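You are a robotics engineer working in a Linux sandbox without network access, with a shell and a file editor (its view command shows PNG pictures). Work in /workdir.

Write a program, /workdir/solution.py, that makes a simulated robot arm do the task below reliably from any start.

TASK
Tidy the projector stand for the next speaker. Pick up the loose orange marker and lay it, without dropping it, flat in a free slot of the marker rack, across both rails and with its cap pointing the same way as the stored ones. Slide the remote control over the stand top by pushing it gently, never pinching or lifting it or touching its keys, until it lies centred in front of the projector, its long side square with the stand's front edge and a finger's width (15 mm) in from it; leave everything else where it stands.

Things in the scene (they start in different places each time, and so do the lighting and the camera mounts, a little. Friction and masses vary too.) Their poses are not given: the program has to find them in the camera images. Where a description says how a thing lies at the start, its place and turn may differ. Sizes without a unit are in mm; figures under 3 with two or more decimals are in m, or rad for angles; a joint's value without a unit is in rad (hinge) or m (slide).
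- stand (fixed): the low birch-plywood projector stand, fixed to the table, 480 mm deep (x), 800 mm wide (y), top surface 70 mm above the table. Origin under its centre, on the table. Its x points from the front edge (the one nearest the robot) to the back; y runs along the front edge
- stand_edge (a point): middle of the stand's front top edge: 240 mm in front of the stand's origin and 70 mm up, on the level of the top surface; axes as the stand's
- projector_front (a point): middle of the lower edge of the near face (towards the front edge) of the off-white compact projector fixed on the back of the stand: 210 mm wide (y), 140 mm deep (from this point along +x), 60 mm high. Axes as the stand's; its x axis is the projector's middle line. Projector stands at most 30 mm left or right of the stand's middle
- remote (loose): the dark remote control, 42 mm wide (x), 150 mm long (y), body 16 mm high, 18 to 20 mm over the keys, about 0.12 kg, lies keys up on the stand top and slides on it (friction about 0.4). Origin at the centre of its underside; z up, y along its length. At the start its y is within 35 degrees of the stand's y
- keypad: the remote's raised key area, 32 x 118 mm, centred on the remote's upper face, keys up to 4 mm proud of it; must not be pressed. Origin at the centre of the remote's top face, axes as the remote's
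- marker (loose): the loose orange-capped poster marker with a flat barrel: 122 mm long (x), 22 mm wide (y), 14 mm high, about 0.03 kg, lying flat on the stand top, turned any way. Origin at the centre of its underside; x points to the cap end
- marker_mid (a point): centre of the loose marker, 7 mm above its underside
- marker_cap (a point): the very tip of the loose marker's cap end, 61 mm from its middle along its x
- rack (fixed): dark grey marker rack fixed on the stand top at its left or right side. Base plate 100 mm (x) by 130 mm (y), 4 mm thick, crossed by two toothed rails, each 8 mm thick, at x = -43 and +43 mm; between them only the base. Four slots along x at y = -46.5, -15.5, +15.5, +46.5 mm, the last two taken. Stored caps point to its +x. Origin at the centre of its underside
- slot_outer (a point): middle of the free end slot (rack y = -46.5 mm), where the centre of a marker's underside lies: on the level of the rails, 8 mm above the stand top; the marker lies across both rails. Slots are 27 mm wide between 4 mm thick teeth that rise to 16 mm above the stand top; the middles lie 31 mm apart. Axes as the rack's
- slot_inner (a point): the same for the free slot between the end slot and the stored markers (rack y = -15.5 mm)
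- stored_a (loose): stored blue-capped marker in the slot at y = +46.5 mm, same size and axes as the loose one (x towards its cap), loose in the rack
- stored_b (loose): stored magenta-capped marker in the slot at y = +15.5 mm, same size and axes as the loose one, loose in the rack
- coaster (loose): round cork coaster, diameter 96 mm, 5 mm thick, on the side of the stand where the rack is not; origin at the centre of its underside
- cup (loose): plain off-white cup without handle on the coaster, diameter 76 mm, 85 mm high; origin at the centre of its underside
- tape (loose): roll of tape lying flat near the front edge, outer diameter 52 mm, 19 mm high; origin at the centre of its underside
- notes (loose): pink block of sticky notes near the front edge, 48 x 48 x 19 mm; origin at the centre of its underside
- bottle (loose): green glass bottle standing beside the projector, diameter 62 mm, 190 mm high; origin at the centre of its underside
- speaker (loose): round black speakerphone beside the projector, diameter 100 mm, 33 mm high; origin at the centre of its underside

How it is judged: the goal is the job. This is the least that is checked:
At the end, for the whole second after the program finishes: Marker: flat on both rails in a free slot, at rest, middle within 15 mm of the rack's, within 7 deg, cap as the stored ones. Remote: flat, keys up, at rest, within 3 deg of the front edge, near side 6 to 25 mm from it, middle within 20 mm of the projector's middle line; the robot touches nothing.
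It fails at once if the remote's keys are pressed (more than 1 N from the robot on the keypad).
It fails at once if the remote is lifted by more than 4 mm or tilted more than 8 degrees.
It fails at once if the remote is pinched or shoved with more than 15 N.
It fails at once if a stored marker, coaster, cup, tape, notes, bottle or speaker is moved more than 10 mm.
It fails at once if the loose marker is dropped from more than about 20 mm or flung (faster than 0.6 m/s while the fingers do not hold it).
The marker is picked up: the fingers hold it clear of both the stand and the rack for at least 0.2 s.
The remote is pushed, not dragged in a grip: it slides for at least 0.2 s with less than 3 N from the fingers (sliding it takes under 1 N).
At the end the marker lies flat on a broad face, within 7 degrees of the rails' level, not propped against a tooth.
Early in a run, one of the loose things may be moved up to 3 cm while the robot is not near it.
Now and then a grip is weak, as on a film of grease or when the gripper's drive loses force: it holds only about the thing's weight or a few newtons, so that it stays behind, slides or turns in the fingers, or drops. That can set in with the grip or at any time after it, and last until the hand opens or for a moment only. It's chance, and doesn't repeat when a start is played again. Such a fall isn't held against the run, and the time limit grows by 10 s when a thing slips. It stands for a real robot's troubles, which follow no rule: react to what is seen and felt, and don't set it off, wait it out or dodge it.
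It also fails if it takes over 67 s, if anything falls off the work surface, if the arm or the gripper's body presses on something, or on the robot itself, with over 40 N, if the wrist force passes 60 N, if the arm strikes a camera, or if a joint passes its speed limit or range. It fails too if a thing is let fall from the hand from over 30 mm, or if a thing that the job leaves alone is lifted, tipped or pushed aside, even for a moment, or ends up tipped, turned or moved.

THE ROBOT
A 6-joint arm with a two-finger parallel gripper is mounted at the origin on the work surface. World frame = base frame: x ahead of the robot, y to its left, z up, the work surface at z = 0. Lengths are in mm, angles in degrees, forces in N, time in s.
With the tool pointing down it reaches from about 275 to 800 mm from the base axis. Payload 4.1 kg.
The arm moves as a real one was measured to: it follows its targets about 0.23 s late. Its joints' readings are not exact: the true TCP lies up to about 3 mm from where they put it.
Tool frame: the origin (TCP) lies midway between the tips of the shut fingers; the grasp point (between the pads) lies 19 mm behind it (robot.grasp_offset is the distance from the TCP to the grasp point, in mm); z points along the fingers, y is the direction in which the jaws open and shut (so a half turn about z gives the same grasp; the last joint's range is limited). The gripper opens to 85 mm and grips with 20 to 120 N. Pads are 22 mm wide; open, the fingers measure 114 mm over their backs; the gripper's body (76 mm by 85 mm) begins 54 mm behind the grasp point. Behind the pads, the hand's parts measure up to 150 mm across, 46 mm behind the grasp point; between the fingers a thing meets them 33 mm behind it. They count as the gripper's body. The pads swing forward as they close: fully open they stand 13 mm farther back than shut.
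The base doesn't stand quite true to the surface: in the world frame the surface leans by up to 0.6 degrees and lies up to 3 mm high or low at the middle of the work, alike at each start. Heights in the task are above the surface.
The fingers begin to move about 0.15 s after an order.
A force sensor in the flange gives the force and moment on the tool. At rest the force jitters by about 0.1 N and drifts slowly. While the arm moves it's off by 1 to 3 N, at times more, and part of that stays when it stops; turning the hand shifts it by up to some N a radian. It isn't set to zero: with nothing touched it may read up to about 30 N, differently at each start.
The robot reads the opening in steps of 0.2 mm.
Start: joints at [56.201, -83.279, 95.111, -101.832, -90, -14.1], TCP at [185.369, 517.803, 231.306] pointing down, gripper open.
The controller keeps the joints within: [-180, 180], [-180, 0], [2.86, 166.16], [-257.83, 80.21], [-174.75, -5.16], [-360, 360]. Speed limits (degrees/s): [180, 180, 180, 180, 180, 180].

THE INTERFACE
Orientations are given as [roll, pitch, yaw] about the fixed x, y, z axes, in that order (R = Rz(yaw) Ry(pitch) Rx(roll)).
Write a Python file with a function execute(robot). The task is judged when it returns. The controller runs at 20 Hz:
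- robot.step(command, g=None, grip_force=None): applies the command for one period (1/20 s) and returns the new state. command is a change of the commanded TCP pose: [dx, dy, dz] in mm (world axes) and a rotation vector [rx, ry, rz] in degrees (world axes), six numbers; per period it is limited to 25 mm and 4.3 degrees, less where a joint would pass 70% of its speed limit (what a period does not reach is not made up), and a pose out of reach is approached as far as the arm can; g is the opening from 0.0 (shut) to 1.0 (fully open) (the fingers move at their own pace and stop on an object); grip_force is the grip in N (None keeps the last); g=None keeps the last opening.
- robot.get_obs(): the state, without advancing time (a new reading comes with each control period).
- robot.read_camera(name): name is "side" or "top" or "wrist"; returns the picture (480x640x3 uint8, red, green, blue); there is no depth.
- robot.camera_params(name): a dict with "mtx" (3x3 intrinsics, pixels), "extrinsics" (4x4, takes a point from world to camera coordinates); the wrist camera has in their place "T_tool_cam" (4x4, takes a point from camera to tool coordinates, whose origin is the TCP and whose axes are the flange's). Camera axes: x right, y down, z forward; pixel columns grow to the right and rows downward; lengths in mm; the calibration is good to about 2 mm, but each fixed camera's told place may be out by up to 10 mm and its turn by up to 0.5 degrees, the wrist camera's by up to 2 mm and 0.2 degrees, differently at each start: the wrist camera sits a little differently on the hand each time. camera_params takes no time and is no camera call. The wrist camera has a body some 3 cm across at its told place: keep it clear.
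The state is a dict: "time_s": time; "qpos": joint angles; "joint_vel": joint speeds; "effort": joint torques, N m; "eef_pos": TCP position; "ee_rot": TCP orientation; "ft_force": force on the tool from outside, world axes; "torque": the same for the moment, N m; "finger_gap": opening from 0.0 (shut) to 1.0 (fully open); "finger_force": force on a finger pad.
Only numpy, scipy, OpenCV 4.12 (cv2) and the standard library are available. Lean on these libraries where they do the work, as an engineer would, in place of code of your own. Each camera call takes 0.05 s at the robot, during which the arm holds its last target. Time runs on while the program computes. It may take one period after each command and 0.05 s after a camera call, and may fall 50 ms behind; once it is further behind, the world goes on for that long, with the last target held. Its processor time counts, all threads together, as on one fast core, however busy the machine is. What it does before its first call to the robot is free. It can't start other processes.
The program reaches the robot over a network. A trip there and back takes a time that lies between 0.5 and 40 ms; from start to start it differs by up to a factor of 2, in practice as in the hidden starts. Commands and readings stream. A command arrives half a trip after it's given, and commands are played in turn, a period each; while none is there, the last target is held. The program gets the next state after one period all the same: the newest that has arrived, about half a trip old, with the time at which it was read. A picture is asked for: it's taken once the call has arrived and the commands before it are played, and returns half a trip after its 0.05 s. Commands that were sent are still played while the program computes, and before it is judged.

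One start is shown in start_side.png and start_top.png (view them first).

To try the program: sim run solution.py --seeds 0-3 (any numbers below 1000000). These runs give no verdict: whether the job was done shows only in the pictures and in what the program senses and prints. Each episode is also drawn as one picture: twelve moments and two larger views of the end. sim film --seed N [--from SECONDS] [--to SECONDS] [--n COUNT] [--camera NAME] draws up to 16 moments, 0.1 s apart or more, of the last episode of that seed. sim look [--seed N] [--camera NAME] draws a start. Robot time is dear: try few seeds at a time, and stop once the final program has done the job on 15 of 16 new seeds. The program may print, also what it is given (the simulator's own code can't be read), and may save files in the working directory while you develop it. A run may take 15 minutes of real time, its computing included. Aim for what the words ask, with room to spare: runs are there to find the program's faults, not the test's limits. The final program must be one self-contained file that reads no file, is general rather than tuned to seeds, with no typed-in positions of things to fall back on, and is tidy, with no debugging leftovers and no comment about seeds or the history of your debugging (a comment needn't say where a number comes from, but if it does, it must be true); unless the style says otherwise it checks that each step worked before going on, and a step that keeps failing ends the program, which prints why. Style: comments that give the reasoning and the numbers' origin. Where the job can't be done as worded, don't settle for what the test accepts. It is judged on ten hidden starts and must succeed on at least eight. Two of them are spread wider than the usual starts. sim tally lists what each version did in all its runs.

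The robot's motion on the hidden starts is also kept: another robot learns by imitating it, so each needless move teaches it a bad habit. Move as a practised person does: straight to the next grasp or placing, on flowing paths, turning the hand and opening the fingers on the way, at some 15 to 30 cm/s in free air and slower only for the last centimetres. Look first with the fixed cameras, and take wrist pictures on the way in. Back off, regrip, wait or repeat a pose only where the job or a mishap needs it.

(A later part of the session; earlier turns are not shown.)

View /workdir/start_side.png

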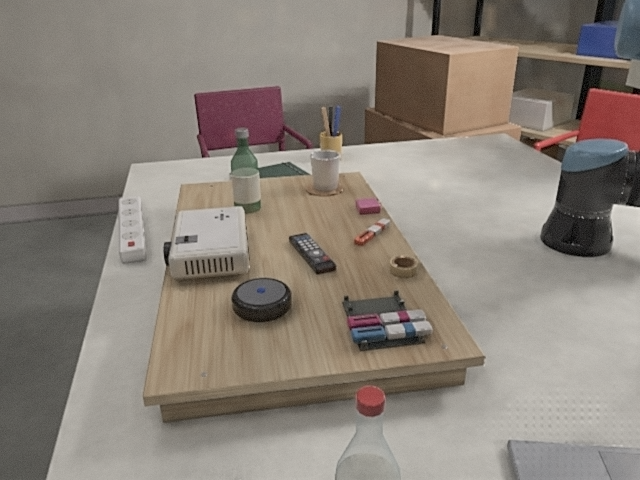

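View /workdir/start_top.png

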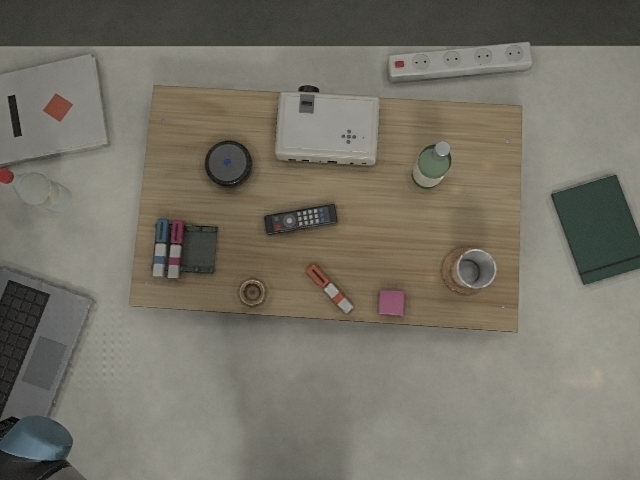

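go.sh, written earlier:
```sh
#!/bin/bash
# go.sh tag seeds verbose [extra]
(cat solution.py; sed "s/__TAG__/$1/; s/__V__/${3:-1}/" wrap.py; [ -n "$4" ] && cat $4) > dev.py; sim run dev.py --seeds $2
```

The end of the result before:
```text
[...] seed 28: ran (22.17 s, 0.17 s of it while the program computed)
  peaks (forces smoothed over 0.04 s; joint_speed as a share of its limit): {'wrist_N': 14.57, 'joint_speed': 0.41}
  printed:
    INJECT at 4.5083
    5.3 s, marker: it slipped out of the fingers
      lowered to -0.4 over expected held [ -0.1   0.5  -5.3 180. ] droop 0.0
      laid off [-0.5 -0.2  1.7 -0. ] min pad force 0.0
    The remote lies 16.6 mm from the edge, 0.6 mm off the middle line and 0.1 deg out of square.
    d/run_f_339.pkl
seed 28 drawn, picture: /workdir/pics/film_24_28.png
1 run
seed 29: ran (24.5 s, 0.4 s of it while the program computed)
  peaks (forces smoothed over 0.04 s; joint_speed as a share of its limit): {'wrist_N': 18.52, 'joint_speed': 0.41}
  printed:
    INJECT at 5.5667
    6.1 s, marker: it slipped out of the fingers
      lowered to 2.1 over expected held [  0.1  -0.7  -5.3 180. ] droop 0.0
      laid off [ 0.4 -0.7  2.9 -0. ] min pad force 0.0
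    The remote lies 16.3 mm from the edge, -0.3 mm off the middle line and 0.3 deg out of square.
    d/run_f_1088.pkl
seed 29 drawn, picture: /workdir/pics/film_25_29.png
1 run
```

```bash
cd /workdir; cat > x_move.py <<'E'
_loc=Layout.locate
def _lo(self,view,name):
    p=_loc(self,view,name)
    if p is not None and name=='marker' and len(LOG['pics'])==1: p=p+[-18,24,0,12]
    if p is not None and name=='remote': p=p+[-20,-22,0,8]
    return p
Layout.locate=_lo
E
sed 's/__D__/125/g;s/__N__/6/' x_drop.tpl > x3.py; sed 's/__D__/235/g;s/__N__/6/' x_drop.tpl > x4.py; ./go.sh g 30 0 x_move.py; ./go.sh g 31-32 1 x3.py | grep -v "FRONT\|REMOTE";  ./go.sh g 33 1 x4.py| grep -v "FRONT\|REMOTE"
```

```text
seed 30: ran (23.44 s, 0.08 s of it while the program computed)
  peaks (forces smoothed over 0.04 s; joint_speed as a share of its limit): {'wrist_N': 11.4, 'joint_speed': 0.44}
  printed:
    5.8 s, marker: it slipped out of the fingers
      lowered to -1.4 over expected held [ -0.6  -0.4  -5.3 180. ] droop 0.0
      laid off [-0.   0.   1.1 -0.3] min pad force 0.0
    The remote lies 16.0 mm from the edge, 0.1 mm off the middle line and 0.1 deg out of square.
    d/run_g_915.pkl
seed 30 drawn, picture: /workdir/pics/film_26_30.png
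1 run
seed 31: ran (23.91 s, 0.11 s of it while the program computed)
  peaks (forces smoothed over 0.04 s; joint_speed as a share of its limit): {'wrist_N': 12.01, 'joint_speed': 0.24}
  printed:
      t3.67 pic 1 MARKER True [488.7  -0.7  67.3  81.5] 166 rel [  25.4    2.  -106.3  171.9] v [  56.  -95. -109.  -31.]
      t4.03 pic 2 MARKER True [488.5  -0.3  67.7  81.8] 314 rel [  5.   -4.7 -72.4 178.7] v [-21. -31. -98. -10.]
      t5.23 pic 3 MARKER True [486.4   0.3  67.8  82.4] 114 rel [  -0.3   -2.3   -5.2 -179.4] v [ 0.  0. -0.  0.]
    INJECT at 6.6667
    7.2 s, marker: it slipped out of the fingers
      t9.32 pic 6 MARKER True [ 544.9 -177.5   69.5   49.1] 103 rel [ -15.1  -23.9 -107.7 -172.4] v [ -20.  111. -114.   34.]
      t9.63 pic 7 MARKER True [ 544.8 -177.4   69.4   49.4] 244 rel [  -3.8   -4.8  -77.3 -178.4] v [  -5.   39. -105.    9.]
      t11.60 pic 8 MARKER True [ 543.7 -175.8   68.    49.9] 112 rel [  -0.6   -2.    -5.  -179.6] v [-0.  0. -1.  0.]
      t13.12 pic 10 RACK True [ 554.9 -298.7   72.2   13.7] 120 rel [ 13.7  17.  -48.  175.5] v [  34. -160.   -8.  -19.]
      t13.48 pic 11 RACK True [ 554.9 -298.9   71.8   13.6] 172 rel [  6.6 -26.1 -45.6 179.2] v [ -8. -99.  -8.  -4.]
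      t13.84 pic 12 RACK True [ 554.9 -299.    71.6   13.6] 192 rel [  0.2 -45.5 -38.2 179.9] v [ -2. -21. -49.  -1.]
      lowered to -2.5 over expected held [ -0.6  -1.7  -5.3 180. ] droop 0.0
      t15.55 pic 13 MARKER True [ 565.2 -344.3   80.7   13.5] 145 rel [  0.1  -1.7 -13.1 179.9] v [  1.  -1. 100.   0.]
      laid off [-0.7  0.   1.1 -0.1] min pad force 0.0
    The remote lies 16.8 mm from the edge, 0.9 mm off the middle line and -0.2 deg out of square.
    d/run_g_4238.pkl
seed 32: ran (23.91 s, 0.22 s of it while the program computed)
  peaks (forces smoothed over 0.04 s; joint_speed as a share of its limit): {'wrist_N': 5.53, 'joint_speed': 0.31}
  printed:
      t2.48 pic 1 MARKER True [483.6  46.3  64.1 261.5] 70 rel [ -46.5  -31.  -109.2 -179.7] v [  83. -134. -109.    3.]
      t2.99 pic 2 MARKER True [483.2  48.8  68.8 261.9] 221 rel [  -3.8   -2.1  -57.6 -179.7] v [ 14. -47. -78.  -1.]
      t4.16 pic 3 MARKER True [483.7  48.9  68.8 261.9] 108 rel [   0.2   -0.3   -5.3 -180. ] v [ 0.  0. -0.  0.]
    INJECT at 6.0917
    6.7 s, marker: it slipped out of the fingers
      t8.26 pic 7 MARKER True [547.7 193.9  70.9 347.6] 71 rel [   0.5   34.2 -101.3  172.3] v [   1. -111.  -83.  -16.]
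      t8.72 pic 8 MARKER True [547.1 196.2  76.6 348.1] 179 rel [  1.7   2.1 -61.  178.7] v [ -9. -28. -87. -11.]
    10.6 s, marker: the fingers shut to 13 mm, not on its 22 mm width
      t12.03 pic 10 MARKER True [546.6 192.6  77.8 347.5] 95 rel [   0.     3.6 -105.7  179.4] v [-0. -0. 40.  0.]
      t12.20 pic 11 MARKER True [546.5 192.8  78.2 347.6] 189 rel [   0.4    3.5 -108.7  179.4] v [ 3. -1.  6.  1.]
    14.6 s, marker: the fingers shut to 13 mm, not on its 22 mm width
      t16.03 pic 13 MARKER True [547.4 196.7  78.6 347.8] 95 rel [   0.3   -3.9 -105.2 -179.8] v [-0. -0. 37.  0.]
      t16.15 pic 14 MARKER True [547.3 196.7  79.1 347.8] 189 rel [   0.5   -3.9 -107.5 -179.9] v [2. 2. 9. 2.]
    18.6 s, marker: the fingers shut to 13 mm, not on its 22 mm width
      t19.98 pic 16 MARKER True [546.9 194.   77.9 348.4] 108 rel [  -0.     2.8 -105.6 -179.5] v [-0. -0. 41.  0.]
      t20.08 pic 17 MARKER True [546.8 193.7  78.2 347.8] 203 rel [   0.1    3.1 -108.1  179.9] v [ 2. -1. 12.  1.]
    22.5 s, marker: the fingers shut to 13 mm, not on its 22 mm width
    Stopped at 22.5 s: the marker could not be racked in five attempts.
    d/run_g_669.pkl
seed 31 drawn, picture: /workdir/pics/film_28_31.png
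seed 32 drawn, picture: /workdir/pics/film_28_32.png
2 run
seed 33: ran (26.01 s, 0.18 s of it while the program computed)
  peaks (forces smoothed over 0.04 s; joint_speed as a share of its limit): {'wrist_N': 26.94, 'joint_speed': 0.3}
  printed:
      t3.48 pic 1 MARKER True [486.8  19.4  65.8  96.2] 165 rel [  29.2    9.8 -107.6  172.6] v [  56.  -96. -109.  -30.]
      t3.86 pic 2 MARKER True [486.4  20.1  66.3  96.3] 338 rel [  5.6   3.  -77.4 178.7] v [ 25. -34. -95.  -8.]
      t5.08 pic 3 MARKER True [485.7  20.5  66.5  97. ] 109 rel [  -0.4   -0.8   -5.1 -179.3] v [ 0. -0. -0. -0.]
    INJECT at 7.7
      t7.75 pic 5 RACK True [ 526.2 -241.    69.8  -15.9] 92 rel [ -5.   20.9 -48.8 175.4] v [ -24. -157.   -7.  -20.]
    8.3 s, marker: it slipped out of the fingers
      t13.29 pic 9 MARKER True [ 520.2 -257.8   83.5  344.7] 75 rel [ -34.4   25.   -91.4 -179.2] v [  97. -143. -115.   -0.]
      t13.61 pic 10 MARKER True [ 518.9 -256.3   86.3  344.8] 181 rel [  -6.1    3.2  -60.9 -179.4] v [ 39. -41. -72.   3.]
    15.0 s, marker: the fingers shut to 13 mm, not on its 22 mm width
      t16.24 pic 12 MARKER True [ 518.7 -255.6   86.9  349.6] 91 rel [   0.7   -0.8  -93.5 -175.1] v [-1.  0. 45.  0.]
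      t16.65 pic 13 MARKER True [ 518.3 -255.5   88.1  349.2] 184 rel [   1.    -0.6  -84.6 -178.5] v [  -1.    3. -100.   12.]
    18.1 s, marker: the fingers shut to 13 mm, not on its 22 mm width
      t19.32 pic 15 MARKER True [ 517.7 -259.4   85.6  348.2] 100 rel [  0.2   3.8 -94.4 179.1] v [-0. -0. 48.  0.]
      t19.43 pic 16 MARKER True [ 517.7 -259.7   85.2  348.2] 194 rel [  0.4   4.  -98.3 179. ] v [ 3. -4. 17.  1.]
    21.4 s, marker: the fingers shut to 14 mm, not on its 22 mm width
      t22.76 pic 18 MARKER True [ 517.3 -258.5   86.1  350.8] 92 rel [   1.    -1.3  -94.9 -177.4] v [-0.  0. 41.  0.]
      t22.88 pic 19 MARKER True [ 516.9 -258.4   87.9  350.3] 180 rel [   1.5   -1.4  -96.2 -177.9] v [ 2. -2. 11.  2.]
    24.6 s, marker: the fingers shut to 13 mm, not on its 22 mm width
    Stopped at 24.6 s: the marker could not be racked in five attempts.
    d/run_g_1631.pkl
seed 33 drawn, picture: /workdir/pics/film_29_33.png
1 run
```

```bash
cd /workdir; python3 show.py d/run_g_1631.pkl p 7 8 10; cp m.png m2.png; python3 show.py d/run_g_669.pkl p 5 6 8; python3 -c "
import cv2,numpy as np; cv2.imwrite('m.png',np.vstack([cv2.imread('m.png'),cv2.imread('m2.png')]))"; python3 show.py d/run_g_915.pkl t 4.6 6.2
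```

View /workdir/m.png

```text
4.61 [  0.    0.  -49.9   0. ] [489.1 -15.1  97.9] -90.4 [  6.9 -16.1  17.8] gap 37.0 f 0.0 g 0.44
4.66 [  0.    0.  -40.6   0. ] [489.1 -15.1  93. ] -90.4 [  6.8 -15.9  18.2] gap 37.0 f 0.0 g 0.44
4.71 [  0.    0.  -35.4   0. ] [489.1 -15.1  88.7] -90.4 [  6.  -16.   18.1] gap 37.0 f 0.0 g 0.44
4.76 [  0.    0.  -32.4   0. ] [489.  -15.   84.9] -90.4 [  5.9 -16.4  18.5] gap 37.0 f 0.0 g 0.44
4.81 [  0.    0.  -14.7   0. ] [489.  -15.   81.7] -90.4 [  6.3 -16.1  17.9] gap 37.0 f 0.0 g 0.44
4.86 [ 0.  0. -1.  0.] [489.  -15.   79.1] -90.4 [  6.3 -17.2  18.2] gap 37.0 f 0.0 g 0.44
4.91 [0. 0. 0. 0.] [489. -15.  77.] -90.4 [  6.6 -16.6  18.4] gap 37.0 f 0.0 g 0.44
4.96 [0. 0. 0. 0.] [489.  -15.   75.4] -90.4 [  6.9 -16.   18.3] gap 37.0 f 0.0 g 0.44
5.01 [0. 0. 0. 0.] [488.9 -15.   74.2] -90.4 [  7.  -16.3  18.4] gap 37.0 f 0.0 g 0.44
5.06 [0 0 0 0] [488.9 -15.   73.5] -90.4 [  7.1 -16.1  18.1] gap 37.0 f 0.0 g 0.00
5.11 [0 0 0 0] [488.9 -15.   73. ] -90.4 [  6.8 -16.9  18.2] gap 37.0 f 0.0 g 0.00
5.16 [0 0 0 0] [489.  -15.   72.7] -90.4 [  6.8 -16.7  18.2] gap 37.0 f 0.0 g 0.00
5.21 [0 0 0 0] [488.9 -15.   72.4] -90.4 [  6.9 -16.5  18.3] gap 32.4 f 0.0 g 0.00
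5.26 [0 0 0 0] [488.9 -15.   72.3] -90.4 [  6.5 -16.7  18.1] gap 25.0 f 0.0 g 0.00
5.31 [0 0 0 0] [489.1 -15.   72.4] -90.4 [  6.2 -16.4  21.7] gap 21.1 f 25.8 g 0.00
5.36 [0 0 0 0] [489.1 -15.   72.3] -90.4 [  5.6 -16.4  22.5] gap 21.1 f 25.7 g 0.00
5.47 [ 0.  0. 30.  0.] [489.1 -15.   72.3] -90.4 [  5.6 -16.7  22.7] gap 21.1 f 25.8 g 0.00
5.52 [ 0.  0. 60.  0.] [489.1 -15.   72.3] -90.4 [  7.3 -16.7  18.8] gap 21.1 f 25.4 g 0.00
5.57 [ 0.  0. 90.  0.] [488.9 -15.   72.5] -90.4 [  7.  -16.6  17.5] gap 21.6 f 8.4 g 0.00
5.62 [  0.   0. 120.   0.] [488.9 -15.   73.4] -90.4 [  6.6 -16.8  17.6] gap 21.7 f 2.8 g 0.00
5.67 [  0.   0. 150.   0.] [488.8 -15.   75.3] -90.4 [  7.  -17.2  17.3] gap 21.7 f 2.5 g 0.00
5.72 [  0.    0.  143.9   0. ] [488.8 -15.   78.3] -90.4 [  6.6 -16.7  17.3] gap 21.7 f 2.0 g 0.00
5.77 [  5.3  13.5 123.6  -6.9] [488.9 -15.   82.4] -90.4 [  6.9 -16.9  16.2] gap 21.7 f 0.6 g 0.00
5.82 [ 10.5  27.  103.4 -13.8] [489.  -15.   87.5] -90.4 [  6.3 -16.5  17.7] gap 15.4 f 0.0 g 0.00
5.87 [ 5.3 13.5 73.4 -6.9] [489.2 -14.9  93. ] -90.5 [  6.  -16.5  17.9] gap 7.4 f 0.0 g 0.44
5.92 [ 0.   0.  43.4 -0. ] [489.4 -14.5  98.6] -90.7 [  6.1 -15.4  18.2] gap 0.7 f 0.0 g 0.44
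5.97 [ 0.   0.  13.4  0. ] [489.7 -13.9 103.8] -91.0 [  8.3 -16.   18.6] gap 0.0 f 0.0 g 0.44
6.02 [0. 0. 0. 0.] [489.9 -13.5 108.3] -91.2 [  5.9 -17.1  19.1] gap 4.8 f 0.0 g 0.44
6.07 [0. 0. 0. 0.] [490.  -13.1 111.8] -91.4 [  6.4 -17.   19.7] gap 12.0 f 0.0 g 0.44
6.12 [0. 0. 0. 0.] [490.1 -12.9 114.4] -91.5 [  6.8 -17.7  18.8] gap 19.5 f 0.0 g 0.44
6.17 [0. 0. 0. 0.] [490.1 -12.7 116.2] -91.6 [  6.6 -16.9  18. ] gap 26.9 f 0.0 g 0.44
```

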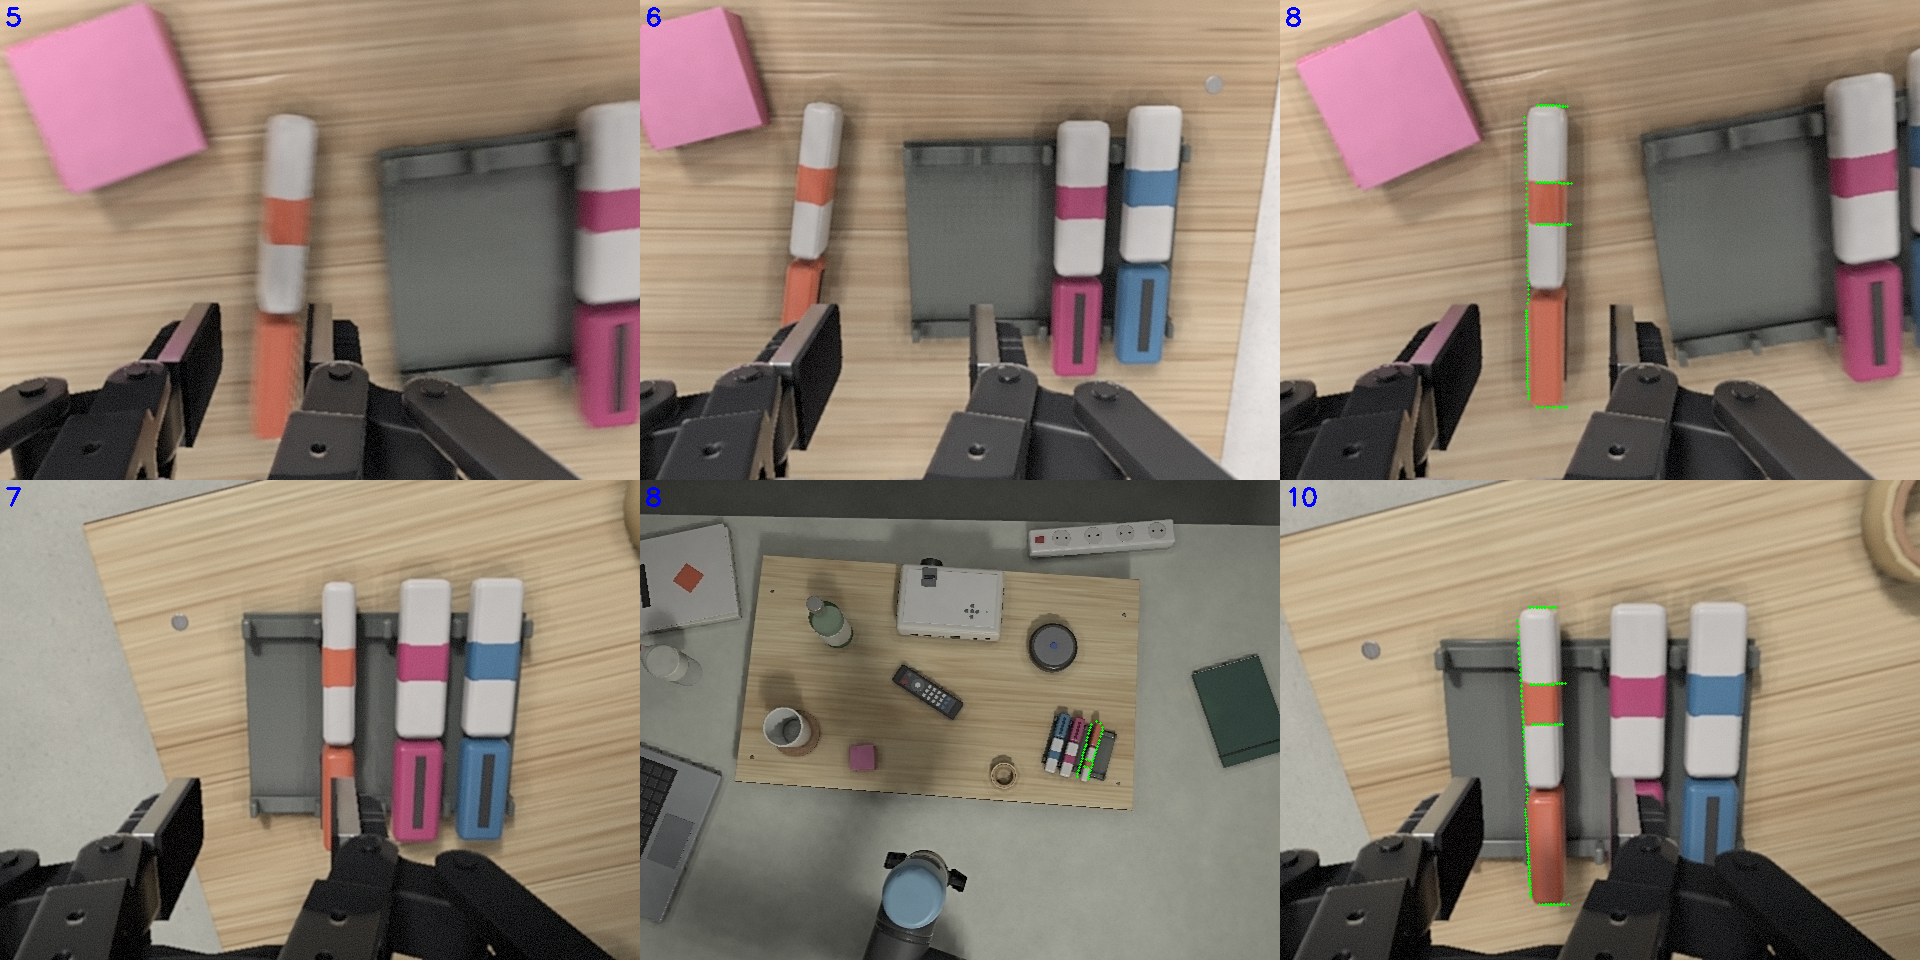

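```bash
cd /workdir; python3 - <<'E'
s=open('solution.py').read()
def rep(a,b):
    global s
    assert a in s,a
    s=s.replace(a,b)
rep('''class MarkerJob:''','''def lying_flat(view, pose):
    """The marker's track if it lies near `pose`, at that height, with a broad face up."""
    track = Track(MARKER, pose, 3, tolerance=0.8)
    if not (track.add(view, reaches=(25, 5)) or track.find(view, 25, 8)):
        return None
    across = track.rows[:, 1]  # on its narrow side, only one flank would fit the model
    both_flanks = min(np.sum(across > 8), np.sum(across < -8)) >= 8
    return track if both_flanks and abs(track.pose[2] - pose[2]) < 5.5 else None


def lies_in(view, slot):
    """Between the teeth the marker has about 3 mm of play each way, or 4 deg."""
    track = lying_flat(view, slot)
    return track is not None and np.all(np.abs(relative(slot, track.pose)[[0, 1, 3]]) < [10, 4, 4.5])


class MarkerJob:''')
rep('''        self.held = None  ''','''        self.rack = None     # the rack's pose, once the wrist camera has seen it
        self.held = None  ''')
rep('''            if attempts_left:
                self.find_again()
''','''            if attempts_left and not self.find_again():
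                return
''')
rep('''        if not 19 < arm.gap < 25:
''','''        self.held = np.array([relative(arm.pose, self.marker.pose)[0], 0,
                              self.surface - arm.pose[2], 180])
        if 11 < arm.gap < 17:
            self.put_back()
            self.tip_over()
            raise Mishap("it stood on its narrow side")
        if not 19 < arm.gap < 25:
''')
rep('''        self.held = np.array([relative(view.hand, self.marker.pose)[0], 0,
                              self.surface - view.hand[2], 180])
''','')
rep("        if self.arm.gap < 17:\n","        if self.arm.gap < 11:\n")
rep('''        lifted, misses, sidestep = False, 0, 0
''','''        start, lifted, misses, sidestep = arm.command, False, 0, 0
''')
rep('''            self.check_held()
            left =''','''            self.check_held()
            if arm.state["finger_force"] < GRIP_FORCE / 3 and arm.pose[2] < start[2] + 5:
                arm.halt()  # it has hardly left the stand: back down for a new grip
                self.move_to(start, within=3)
                raise Mishap("the grip gave way")
            left =''')
rep('''            seen = rack.find(view, 35, 4)
''','''            seen = rack.find(view, 35, 4)
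            if seen:
                self.rack = rack.pose
                self.layout.shift = (rack.pose - self.top_rack) * [1, 1, 1, 0]
''')
rep('''        self.layout.shift = (rack.pose - self.top_rack) * [1, 1, 1, 0]
        return compose''','''        return compose''')
rep('''        self.lower(target, 20, 25, limit=8)
        self.fallen = False
''','''        target[2] = self.surface  # however it is held, marker or fingertips touch by then
        self.lower(target, 25, 25, limit=6)
        self.fallen = False

    def tip_over(self):
        """Tip the marker between the fingers from its narrow side, towards the free middle.

        Pushed level it would only slide. A fingertip that meets it near the top and rises as it
        goes rolls it over its far edge, past the 32 deg at which it falls by itself.
        """
        arm = self.arm
        self.release()
        base = np.r_[arm.command[:2], self.surface - pad_retreat(PICK_OPENING), arm.command[3]]
        side = np.sign(relative(base, compose(self.layout.stand, [100, 0, 0, 0]))[1])
        reach = (PICK_OPENING - 14) / 2
        for along, height in ((reach - 3, 15), (reach + 9, 21), (reach + 20, 21), (18, 35)):
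            self.move_to(compose(base, [0, side * along, height, 0]), within=1.5, pace=30)
''')
a=s.index("        laid = Track(MARKER, slot, 3");b=s.index("# ------------------------------------------------------------------------------------ remote")
s=s[:a]+'''        if not lies_in(arm.look(), slot):
            self.fallen = True
            raise Mishap("it does not lie true in the slot")

    def find_again(self):
        """Look under the fingers, then from higher up, and only then with the top camera.
        Returns whether the marker needs picking up: it may have fallen true into a free slot."""
        arm = self.arm
        self.release()
        below = np.r_[arm.pose[:2], self.surface, arm.pose[3] + 180]
        self.marker = lying_flat(arm.look(), below) if self.home is not None else None
        if self.marker is not None:
            self.fallen = False
            return True
        self.move_to(np.r_[arm.command[:2], self.surface + 120, arm.command[3]])
        view = arm.look()
        if self.rack is not None and any(lies_in(view, compose(self.rack, SLOT + [0, y, 0, 0]))
                                         for y in (0, 31)):
            return False
        score, pose = search(view, MARKER, below * [1, 1, 1, 0], (150, 150), range(0, 360, 10), 4)
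        if score < 0.55:
            # 130 mm in front of the stand the arm is out of the top camera's way.
            aside = compose(self.layout.stand, [-130, 0, 0, 0])
            self.move_to(np.r_[aside[:2], arm.command[2:]])
            pose = self.layout.require(arm.look_from_top(), "marker") + self.layout.shift
        pose[2] = self.surface
        self.marker = Track(MARKER, pose, 6, tolerance=1.2)
        return True

    def move_to(self, target, within=15, pace=None):
        """Go to `target`; with a `pace` in mm/s, on a straight line in all three axes."""
        arm = self.arm
        deadline = arm.time + 5
        while not arm.arrived(target, within) and arm.time < deadline:
            if pace is None:
                arm.steer(target)
            else:
                error = arm.error(target)
                arm.step(error * min(1, pace * PERIOD / max(np.linalg.norm(error), 1e-9)))


'''+s[b:]
open('solution.py','w').write(s)
E
./go.sh h 32 1 x3.py | grep -v "FRONT\|REMOTE";  ./go.sh h 33 1 x4.py| grep -v "FRONT\|REMOTE"
```

```text
seed 32: ran (32.67 s, 0.24 s of it while the program computed)
  peaks (forces smoothed over 0.04 s; joint_speed as a share of its limit): {'wrist_N': 46.13, 'joint_speed': 0.38}
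  printed:
      t2.50 pic 1 MARKER True [484.7  46.7  65.8 263. ] 70 rel [ -45.9  -32.  -107.5 -178.2] v [  83. -134. -108.    3.]
      t3.02 pic 2 MARKER True [483.2  48.9  69.2 261.7] 233 rel [ -4.2  -1.3 -58.  179. ] v [ 16. -46. -75.   2.]
      t4.23 pic 3 MARKER True [483.8  49.1  69.2 261.9] 110 rel [   0.2   -0.4   -5.3 -179.9] v [-0.  0. -0. -0.]
    INJECT at 6.1667
    6.8 s, marker: it slipped out of the fingers
      t7.17 pic 6 MARKER True [538.5 249.5  69.2 360.1] 68 rel [  12.    -2.3  -60.8 -178. ] v [ 0. 10.  7.  1.]
      t8.39 pic 8 MARKER True [547.  191.3  74.6 347.1] 90 rel [  0.6  37.2 -98.2 172. ] v [   1. -107.  -86.  -16.]
      t8.90 pic 9 MARKER True [546.8 191.8  75.6 347.1] 194 rel [  0.7   3.9 -59.8 178.6] v [ -8. -30. -71. -10.]
      lowered to -0.6 over expected held [  0.1   0.   -5.2 180. ] droop 0.0
    17.8 s, marker: it stood on its narrow side
      t17.81 pic 10 MARKER True [504.4  45.5  67.7 261.8] 148 rel [  -0.3   -2.7  -33.3 -179.9] v [-6.  1.  6. -0.]
      t18.98 pic 11 MARKER True [505.1  45.6  69.1 261.9] 109 rel [   0.3   -0.5   -5.4 -179.9] v [ 0. -0. -0.  0.]
      t21.31 pic 13 RACK True [554.8 304.2  69.4  -0.5] 57 rel [   5.6 -106.1  -52.3 -173.8] v [ 14. 150.  -6.  25.]
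      t21.43 pic 14 RACK True [555.  303.9  70.3  -0.8] 106 rel [   1.1  -88.9  -50.6 -176.5] v [  8. 123.  -8.  14.]
      t21.99 pic 15 RACK False [555.  303.9  70.3  -0.8] 106 rel [   0.   -50.   -41.1 -179.9] v [  3.  24. -49.   1.]
      t21.99 pic 15 RACK False [555.  303.9  70.3  -0.8] 0 rel [   0.   -50.   -41.1 -179.9] v [  3.  24. -49.   1.]
      t22.65 pic 16 RACK True [555.  302.4  69.2  -1. ] 143 rel [  0.4 -36.4 -49.2 179.8] v [-0. 23. 19.  0.]
      lowered to 1.3 over expected held [  0.3  -0.4  -5.3 180. ] droop 4.2
      t24.76 pic 17 MARKER True [554.7 255.7  76.2  -1.2] 151 rel [ -0.1  -0.2 -18.8 179.8] v [  1.   0. 100.  -0.]
      laid off [ 0.5 -0.2 -0.9 -0.2] min pad force 0.0
    The remote lies 14.6 mm from the edge, 0.1 mm off the middle line and -0.2 deg out of square.
    d/run_h_669.pkl
seed 32 drawn, picture: /workdir/pics/film_30_32.png
1 run
seed 33: ran (41.79 s, 0.1 s of it while the program computed)
  peaks (forces smoothed over 0.04 s; joint_speed as a share of its limit): {'wrist_N': 49.6, 'joint_speed': 0.3}
  printed:
      t3.46 pic 1 MARKER True [486.7  19.3  66.2  96.3] 165 rel [  29.2    9.8 -107.2  172.7] v [  56.  -96. -109.  -30.]
      t3.83 pic 2 MARKER True [486.3  20.1  66.7  96.3] 342 rel [  4.3   2.2 -72.8 178.9] v [  22.  -32. -101.   -8.]
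      t5.04 pic 3 MARKER True [485.6  20.4  66.8  97. ] 111 rel [  -0.3   -0.8   -5.2 -179.4] v [ 0. -0. -0. -0.]
    5.3 s, marker: the grip gave way
      t5.56 pic 4 MARKER True [485.9  19.7  69.   96.5] 158 rel [   0.4   -0.5   -4.3 -179.9] v [-1.  0. -9.  0.]
      t5.97 pic 5 MARKER True [485.5  20.2  66.8  97. ] 111 rel [  -0.2   -0.9   -5.5 -179.3] v [ 0. -0. -0. -0.]
    INJECT at 8.5833
      t8.63 pic 7 RACK True [ 526.2 -241.1   69.7  -15.9] 92 rel [ -4.7  21.  -49.7 175.4] v [ -24. -157.   -8.  -20.]
    9.2 s, marker: it slipped out of the fingers
      t9.61 pic 9 MARKER True [ 498.7 -287.7   66.9  345.1] 70 rel [  13.3    8.9  -59.2 -179.2] v [-0. -1.  8.  0.]
      t10.38 pic 10 MARKER True [ 522.  -292.8   77.7  -15.3] 58 rel [ -10.3    7.3  -98.2 -179.6] v [-0.  1. 70.  0.]
      t10.38 pic 10 MARKER True [ 518.6 -256.2   83.   -15.5] 65 rel [   2.9  -27.   -93.  -179.8] v [-0.  1. 70.  0.]
      t14.31 pic 12 MARKER True [ 517.5 -264.3   83.9  343.2] 100 rel [-26.7  26.  -86.4 179.5] v [  88. -130. -111.   -0.]
      t14.62 pic 13 MARKER True [ 516.5 -263.6   85.6  343.4] 208 rel [ -3.5   5.6 -59.  179.9] v [ 20. -47. -65.  -1.]
      lowered to 2.7 over expected held [  0.3   0.  -19.9 180. ] droop 0.0
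    23.5 s, marker: it stood on its narrow side
      t23.52 pic 14 MARKER True [501.8  21.7  73.3  96.8] 103 rel [   0.3   -3.8  -25.1 -179.5] v [-6. -1.  6.  0.]
      t24.43 pic 15 MARKER False [ 513.5 -285.8   77.7  -15.9] 0 rel [307.1 -25.7 -97.6  67.8] v [-1.  0. 76. -0.]
      t24.43 pic 15 MARKER False [ 522.  -256.    77.7  -15.9] 0 rel [278.4 -14.  -97.6  67.8] v [-1.  0. 76. -0.]
      t24.54 pic 16 MARKER True [505.   21.2  75.3 100.1] 106 rel [   1.1   -0.1 -106.4 -176.3] v [-1.  0. 38.  0.]
      t24.86 pic 17 MARKER True [505.1  20.8  77.1  99.5] 210 rel [   1.2   -0.1 -103.1 -178.3] v [  2.  -4. -69.  11.]
      lowered to -1.4 over expected held [ -0.    0.   -5.2 180. ] droop 0.0
    32.0 s, marker: it stood on its narrow side
      t31.98 pic 18 MARKER True [501.6  22.6  73.   96.8] 102 rel [  -0.9   -3.8  -25.5 -179.6] v [-6. -1.  6. -0.]
      t32.89 pic 19 MARKER False [ 513.5 -285.8   77.7  -15.9] 0 rel [306.9 -25.6 -97.6  67.8] v [-1.  0. 75. -0.]
      t32.89 pic 19 MARKER False [ 522.  -256.    77.7  -15.9] 0 rel [278.2 -13.8 -97.6  67.8] v [-1.  0. 75. -0.]
      t33.01 pic 20 MARKER True [504.8  22.1  74.8 100. ] 106 rel [  -0.1   -0.  -107.1 -176.3] v [-1.  1. 37.  0.]
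      t33.32 pic 21 MARKER True [504.9  21.6  76.8  99.5] 211 rel [   0.7   -0.2 -103.4 -178.3] v [  2.  -1. -68.  11.]
      lowered to -1.4 over expected held [ -0.    0.   -5.2 180. ] droop 0.0
    40.4 s, marker: it stood on its narrow side
    Stopped at 40.4 s: the marker could not be racked in five attempts.
    d/run_h_1631.pkl
seed 33 drawn, picture: /workdir/pics/film_31_33.png
1 run
```

```bash
cd /workdir; python3 - <<'E'
import pickle,numpy as np
for f in('d/run_h_669.pkl','d/run_h_1631.pkl'):
    L=pickle.load(open(f,'rb')); F=np.array([o['ft_force'] for c,o,g in L['steps']]); t=np.array([o['time_s'] for c,o,g in L['steps']]); z=F[:,2]-np.median(F[:,2]); print([(round(a,2),round(b)) for a,b in zip(t.tolist(),z.tolist()) if abs(b)>20])
E
python3 show.py d/run_h_669.pkl t 13.3 17.8 | cut -c1-120;  python3 show.py d/run_h_669.pkl p 6 10 13 14 15 16
```

View /workdir/m.png

```text
[(14.66, 24), (14.71, 41), (14.76, 50), (14.81, 32)]
[(20.43, 34), (20.48, 53), (20.52, 51), (20.57, 34), (28.77, 29), (28.82, 44), (28.88, 47), (28.93, 31), (37.23, 30), (37.27, 46), (37.33, 41), (37.38, 27)]
13.31 [   0.    0. -120.    0.] [484.4  51.3 134.7] 83.2 [ 7.8 -5.1 10.6] gap 13.2 f 26.9 g 0.00
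13.36 [   0.    0. -130.    0.] [484.1  50.5 132.9] 82.7 [ 7.2 -5.3 11.8] gap 13.2 f 26.9 g 0.00
13.41 [   0.    0. -130.    0.] [483.9  49.9 129.9] 82.4 [ 8.  -6.1 11.1] gap 13.2 f 26.9 g 0.00
13.46 [   0.    0. -102.    0.] [483.7  49.5 125.9] 82.2 [ 7.6 -5.7 12.1] gap 13.2 f 26.9 g 0.00
13.51 [  0.   0. -72.   0.] [483.6  49.2 121.2] 82.0 [ 8.4 -5.1 11.4] gap 13.2 f 26.9 g 0.00
13.56 [  0.    0.  -42.6   0. ] [483.5  49.1 116.2] 81.9 [ 7.  -5.9 11.8] gap 13.2 f 26.9 g 0.00
13.61 [  0.    0.  -33.8   0. ] [483.4  49.  111.4] 81.8 [ 6.7 -5.2 10.4] gap 13.2 f 26.9 g 0.00
13.66 [  0.    0.  -28.5   0. ] [483.3  48.9 107.2] 81.8 [ 8.2 -5.4 11.9] gap 13.2 f 26.9 g 0.00
13.71 [  0.    0.  -25.1   0. ] [483.3  48.9 103.7] 81.8 [ 7.1 -5.6 12.2] gap 13.2 f 26.9 g 0.00
13.76 [  0.   0. -25.   0.] [483.2  48.8 100.8] 81.8 [ 7.1 -5.4 11. ] gap 13.2 f 26.9 g 0.00
13.81 [  0.   0. -25.   0.] [483.2  48.8  98.4] 81.7 [ 7.3 -6.  10.9] gap 13.2 f 26.9 g 0.00
13.86 [  0.   0. -25.   0.] [483.2  48.8  96.4] 81.7 [ 6.9 -5.6 11.6] gap 13.2 f 26.9 g 0.00
13.91 [  0.   0. -25.   0.] [483.2  48.8  94.6] 81.7 [ 7.1 -4.9 12.1] gap 13.2 f 26.9 g 0.00
13.96 [  0.   0. -25.   0.] [483.2  48.8  93. ] 81.7 [ 7.4 -5.  11.2] gap 13.2 f 26.9 g 0.00
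14.01 [  0.   0. -25.   0.] [483.2  48.8  91.5] 81.7 [ 7.8 -5.2 11.8] gap 13.2 f 26.9 g 0.00
14.06 [  0.   0. -25.   0.] [483.2  48.8  90.1] 81.7 [ 7.9 -5.5 11.3] gap 13.2 f 26.9 g 0.00
14.11 [  0.   0. -25.   0.] [483.2  48.8  88.8] 81.7 [ 7.2 -5.9 11.6] gap 13.2 f 26.9 g 0.00
14.16 [  0.   0. -25.   0.] [483.2  48.8  87.5] 81.7 [ 7.  -5.5 11.2] gap 13.2 f 26.9 g 0.00
14.21 [  0.   0. -25.   0.] [483.2  48.8  86.2] 81.7 [ 6.9 -5.  11.7] gap 13.2 f 26.9 g 0.00
14.26 [  0.   0. -25.   0.] [483.2  48.8  84.9] 81.7 [ 7.  -5.7 11.7] gap 13.2 f 26.9 g 0.00
14.31 [  0.   0. -25.   0.] [483.2  48.8  83.7] 81.7 [ 7.2 -5.3 11.1] gap 13.2 f 26.9 g 0.00
14.36 [  0.   0. -25.   0.] [483.2  48.8  82.4] 81.7 [ 7.3 -5.6 11.2] gap 13.2 f 26.9 g 0.00
14.41 [  0.   0. -25.   0.] [483.2  48.8  81.1] 81.7 [ 7.2 -5.5 11.3] gap 13.2 f 26.9 g 0.00
14.46 [  0.   0. -25.   0.] [483.2  48.8  79.9] 81.7 [ 7.1 -5.5 11.4] gap 13.2 f 26.9 g 0.00
14.51 [  0.   0. -25.   0.] [483.2  48.8  78.6] 81.7 [ 7.3 -5.1 11.5] gap 13.2 f 26.9 g 0.00
14.56 [  0.   0. -25.   0.] [483.2  48.8  77.4] 81.7 [ 7.8 -5.3 11.5] gap 13.2 f 26.9 g 0.00
14.61 [  0.   0. -25.   0.] [483.2  48.8  76.1] 81.7 [ 7.2 -5.5 11.2] gap 13.2 f 26.9 g 0.00
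14.66 [  0.    0.  -21.2   0. ] [483.2  48.8  74.9] 81.7 [-1.4 -4.6 35.5] gap 13.2 f 30.5 g 0.00
14.71 [  0.3  -0.1 109.    0. ] [483.8  48.7  74.6] 81.7 [-7.3 -3.9 52.3] gap 13.2 f 32.4 g 0.00
14.76 [0. 0. 0. 0.] [484.2  48.6  74.6] 81.7 [-12.1  -3.5  61.6] gap 13.2 f 33.5 g 0.44
14.81 [0. 0. 0. 0.] [484.2  48.7  74.7] 81.7 [-2.7 -4.3 43.3] gap 13.2 f 31.2 g 0.44
14.86 [0. 0. 0. 0.] [484.2  48.7  74.8] 81.7 [ 4.  -5.4 29.9] gap 13.2 f 29.4 g 0.44
14.91 [0. 0. 0. 0.] [483.7  48.8  74.5] 81.7 [ 6.  -5.7 11. ] gap 18.0 f 0.0 g 0.44
14.96 [0. 0. 0. 0.] [483.3  48.8  74.3] 81.7 [ 7.2 -5.4 11.4] gap 25.2 f 0.0 g 0.44
15.01 [0. 0. 0. 0.] [483.2  48.8  74.4] 81.7 [ 7.2 -5.2 11.7] gap 32.7 f 0.0 g 0.44
15.06 [23.1 -3.4 18.8  0. ] [483.2  48.8  74.5] 81.7 [ 7.4 -5.3 11.6] gap 36.8 f 0.0 g 0.44
15.11 [23.1 -3.4 18.8  0. ] [483.2  48.8  74.7] 81.7 [ 7.1 -5.3 11.6] gap 37.0 f 0.0 g 0.44
15.16 [23.1 -3.4 18.8  0. ] [483.5  48.8  74.9] 81.7 [ 7.4 -5.2 11.6] gap 37.0 f 0.0 g 0.44
15.21 [23.1 -3.4 18.8  0. ] [484.   48.7  75.4] 81.7 [ 6.6 -4.9 11.7] gap 37.0 f 0.0 g 0.44
15.26 [23.1 -3.4 18.8  0. ] [484.7  48.6  76. ] 81.7 [ 6.8 -5.1 12.2] gap 37.0 f 0.0 g 0.44
15.31 [23.1 -3.4 18.8  0. ] [485.5  48.5  76.7] 81.7 [ 7.7 -5.  11.2] gap 37.0 f 0.0 g 0.44
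15.36 [23.1 -3.4 18.8  0. ] [486.5  48.3  77.5] 81.7 [ 6.9 -5.2 11.5] gap 37.0 f 0.0 g 0.44
15.41 [ 6.4 -0.9  5.2  0. ] [487.5  48.2  78.3] 81.7 [ 7.3 -5.3 11.5] gap 37.0 f 0.0 g 0.44
15.46 [0. 0. 0. 0.] [488.5  48.   79.2] 81.7 [ 7.5 -5.7 11.4] gap 37.0 f 0.0 g 0.44
15.51 [0. 0. 0. 0.] [489.4  47.9  79.9] 81.7 [ 6.6 -5.5 11.4] gap 37.0 f 0.0 g 0.44
15.56 [0. 0. 0. 0.] [490.1  47.8  80.5] 81.7 [ 6.8 -5.5 11. ] gap 37.0 f 0.0 g 0.44
15.61 [0. 0. 0. 0.] [490.6  47.7  80.9] 81.7 [ 6.9 -5.3 11.3] gap 37.0 f 0.0 g 0.44
15.66 [26.6 -3.9 13.4  0. ] [490.9  47.7  81.2] 81.7 [ 7.1 -5.3 10.9] gap 37.0 f 0.0 g 0.44
15.71 [26.6 -3.9 13.4  0. ] [491.2  47.6  81.4] 81.7 [ 7.1 -5.4 11. ] gap 37.0 f 0.0 g 0.44
15.76 [26.6 -3.9 13.4  0. ] [491.7  47.6  81.7] 81.7 [ 7.2 -5.1 11.2] gap 37.0 f 0.0 g 0.44
15.81 [26.6 -3.9 13.4  0. ] [492.3  47.5  82. ] 81.7 [ 6.6 -4.7 11.6] gap 37.0 f 0.0 g 0.44
15.86 [26.6 -3.9 13.4  0. ] [493.2  47.4  82.5] 81.7 [ 6.2 -5.3 11.5] gap 37.0 f 0.0 g 0.44
15.91 [26.6 -3.9 13.4  0. ] [494.2  47.2  83. ] 81.7 [ 6.7 -5.  11.7] gap 37.0 f 0.0 g 0.44
15.96 [26.6 -3.9 13.4  0. ] [495.3  47.   83.6] 81.7 [ 7.2 -5.2 11.5] gap 37.0 f 0.0 g 0.44
16.01 [26.6 -3.9 13.4  0. ] [496.5  46.9  84.2] 81.7 [ 7.  -4.9 11.2] gap 37.0 f 0.0 g 0.44
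16.06 [25.1 -3.6 12.7  0. ] [497.7  46.7  84.8] 81.7 [ 6.2 -5.7 11.4] gap 37.0 f 0.0 g 0.44
16.11 [0. 0. 0. 0.] [499.   46.5  85.5] 81.7 [ 6.3 -6.2 11.4] gap 37.0 f 0.1 g 0.44
16.16 [0. 0. 0. 0.] [500.2  46.3  86.1] 81.7 [ 7.2 -5.2 11.2] gap 37.0 f 0.1 g 0.44
16.21 [0. 0. 0. 0.] [501.2  46.2  86.6] 81.7 [ 6.7 -5.6 11.5] gap 37.0 f 0.1 g 0.44
16.26 [0. 0. 0. 0.] [501.9  46.1  87. ] 81.7 [ 7.5 -5.3 11.5] gap 37.0 f 0.0 g 0.44
16.31 [0. 0. 0. 0.] [502.5  46.   87.2] 81.7 [ 7.1 -5.7 11.8] gap 37.0 f 0.0 g 0.44
16.36 [29.7 -4.3  0.   0. ] [502.8  46.   87.4] 81.7 [ 7.1 -5.4 11.3] gap 37.0 f 0.0 g 0.44
16.41 [29.7 -4.3  0.   0. ] [503.1  45.9  87.5] 81.7 [ 6.7 -5.  11.8] gap 37.0 f 0.0 g 0.44
16.46 [29.7 -4.3  0.   0. ] [503.6  45.9  87.6] 81.7 [ 6.7 -5.3 11.9] gap 37.0 f 0.1 g 0.44
16.51 [29.7 -4.3  0.   0. ] [504.3  45.7  87.7] 81.7 [ 6.7 -5.2 13.3] gap 37.0 f 0.5 g 0.44
16.56 [29.7 -4.3  0.   0. ] [505.3  45.6  87.7] 81.7 [ 7.3 -5.3 11.3] gap 37.0 f 0.0 g 0.44
16.61 [29.7 -4.3  0.   0. ] [506.4  45.4  87.7] 81.7 [ 6.9 -5.4 11.7] gap 37.0 f 0.0 g 0.44
16.66 [29.7 -4.3  0.   0. ] [507.6  45.3  87.8] 81.7 [ 6.9 -5.7 12.3] gap 37.0 f 0.5 g 0.44
16.71 [ 9.9 -1.4  0.   0. ] [509.   45.1  87.8] 81.7 [ 6.4 -5.1 13. ] gap 37.0 f 0.7 g 0.44
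16.76 [0. 0. 0. 0.] [510.4  44.8  87.9] 81.7 [ 6.4 -5.9 14. ] gap 37.0 f 0.8 g 0.44
16.81 [0. 0. 0. 0.] [511.5  44.7  87.8] 81.7 [ 7.1 -4.9 11.9] gap 37.0 f 0.0 g 0.44
16.86 [0. 0. 0. 0.] [512.4  44.5  87.8] 81.7 [ 7.1 -5.  11.4] gap 37.0 f 0.0 g 0.44
16.91 [0. 0. 0. 0.] [513.   44.5  87.7] 81.7 [ 6.7 -4.9 11.1] gap 37.0 f 0.0 g 0.44
16.96 [-20.6   3.   21.6   0. ] [513.5  44.4  87.7] 81.7 [ 7.  -5.1 11.5] gap 37.0 f 0.0 g 0.44
17.01 [-20.6   3.   21.6   0. ] [513.7  44.4  87.7] 81.7 [ 6.8 -5.5 11.6] gap 37.0 f 0.0 g 0.44
17.06 [-20.6   3.   21.6   0. ] [513.7  44.4  88. ] 81.7 [ 7.2 -5.3 11.2] gap 37.0 f 0.0 g 0.44
17.11 [-20.6   3.   21.6   0. ] [513.4  44.4  88.4] 81.7 [ 7.2 -5.  11.7] gap 37.0 f 0.0 g 0.44
17.16 [-20.6   3.   21.6   0. ] [512.9  44.4  89.1] 81.7 [ 7.4 -5.4 11.3] gap 37.0 f 0.0 g 0.44
17.21 [-20.6   3.   21.6   0. ] [512.2  44.6  89.9] 81.7 [ 7.  -5.4 11.2] gap 37.0 f 0.0 g 0.44
17.26 [-20.6   3.   21.6   0. ] [511.4  44.7  90.8] 81.7 [ 6.8 -5.2 11.7] gap 37.0 f 0.0 g 0.44
17.31 [-20.6   3.   21.6   0. ] [510.5  44.8  91.7] 81.7 [ 6.8 -5.4 10.8] gap 37.0 f 0.0 g 0.44
17.36 [-20.6   3.   21.6   0. ] [509.6  45.   92.7] 81.7 [ 7.2 -5.6 10.3] gap 37.0 f 0.0 g 0.44
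17.41 [-20.6   3.   21.6   0. ] [508.6  45.1  93.7] 81.7 [ 7.4 -5.8 11.1] gap 37.0 f 0.0 g 0.44
17.46 [-20.6   3.   21.6   0. ] [507.6  45.3  94.8] 81.7 [ 7.4 -5.4 10.9] gap 37.0 f 0.0 g 0.44
17.51 [-20.6   3.   21.6   0. ] [506.6  45.4  95.9] 81.7 [ 7.2 -4.9 10.9] gap 37.0 f 0.0 g 0.44
17.56 [-19.9   2.9  20.9   0. ] [505.6  45.6  96.9] 81.7 [ 6.9 -5.4 10.9] gap 37.0 f 0.0 g 0.44
17.61 [0. 0. 0. 0.] [504.6  45.7  98. ] 81.7 [ 7.7 -5.8 11.9] gap 37.0 f 0.0 g 0.44
17.66 [0. 0. 0. 0.] [503.6  45.8  99. ] 81.7 [ 6.7 -6.2 10.9] gap 37.0 f 0.0 g 0.44
17.71 [0. 0. 0. 0.] [502.9  46.   99.9] 81.7 [ 7.  -6.1 11.3] gap 37.0 f 0.0 g 0.44
17.76 [0. 0. 0. 0.] [502.3  46.  100.5] 81.7 [ 7.6 -5.8 11. ] gap 37.0 f 0.0 g 0.44
```

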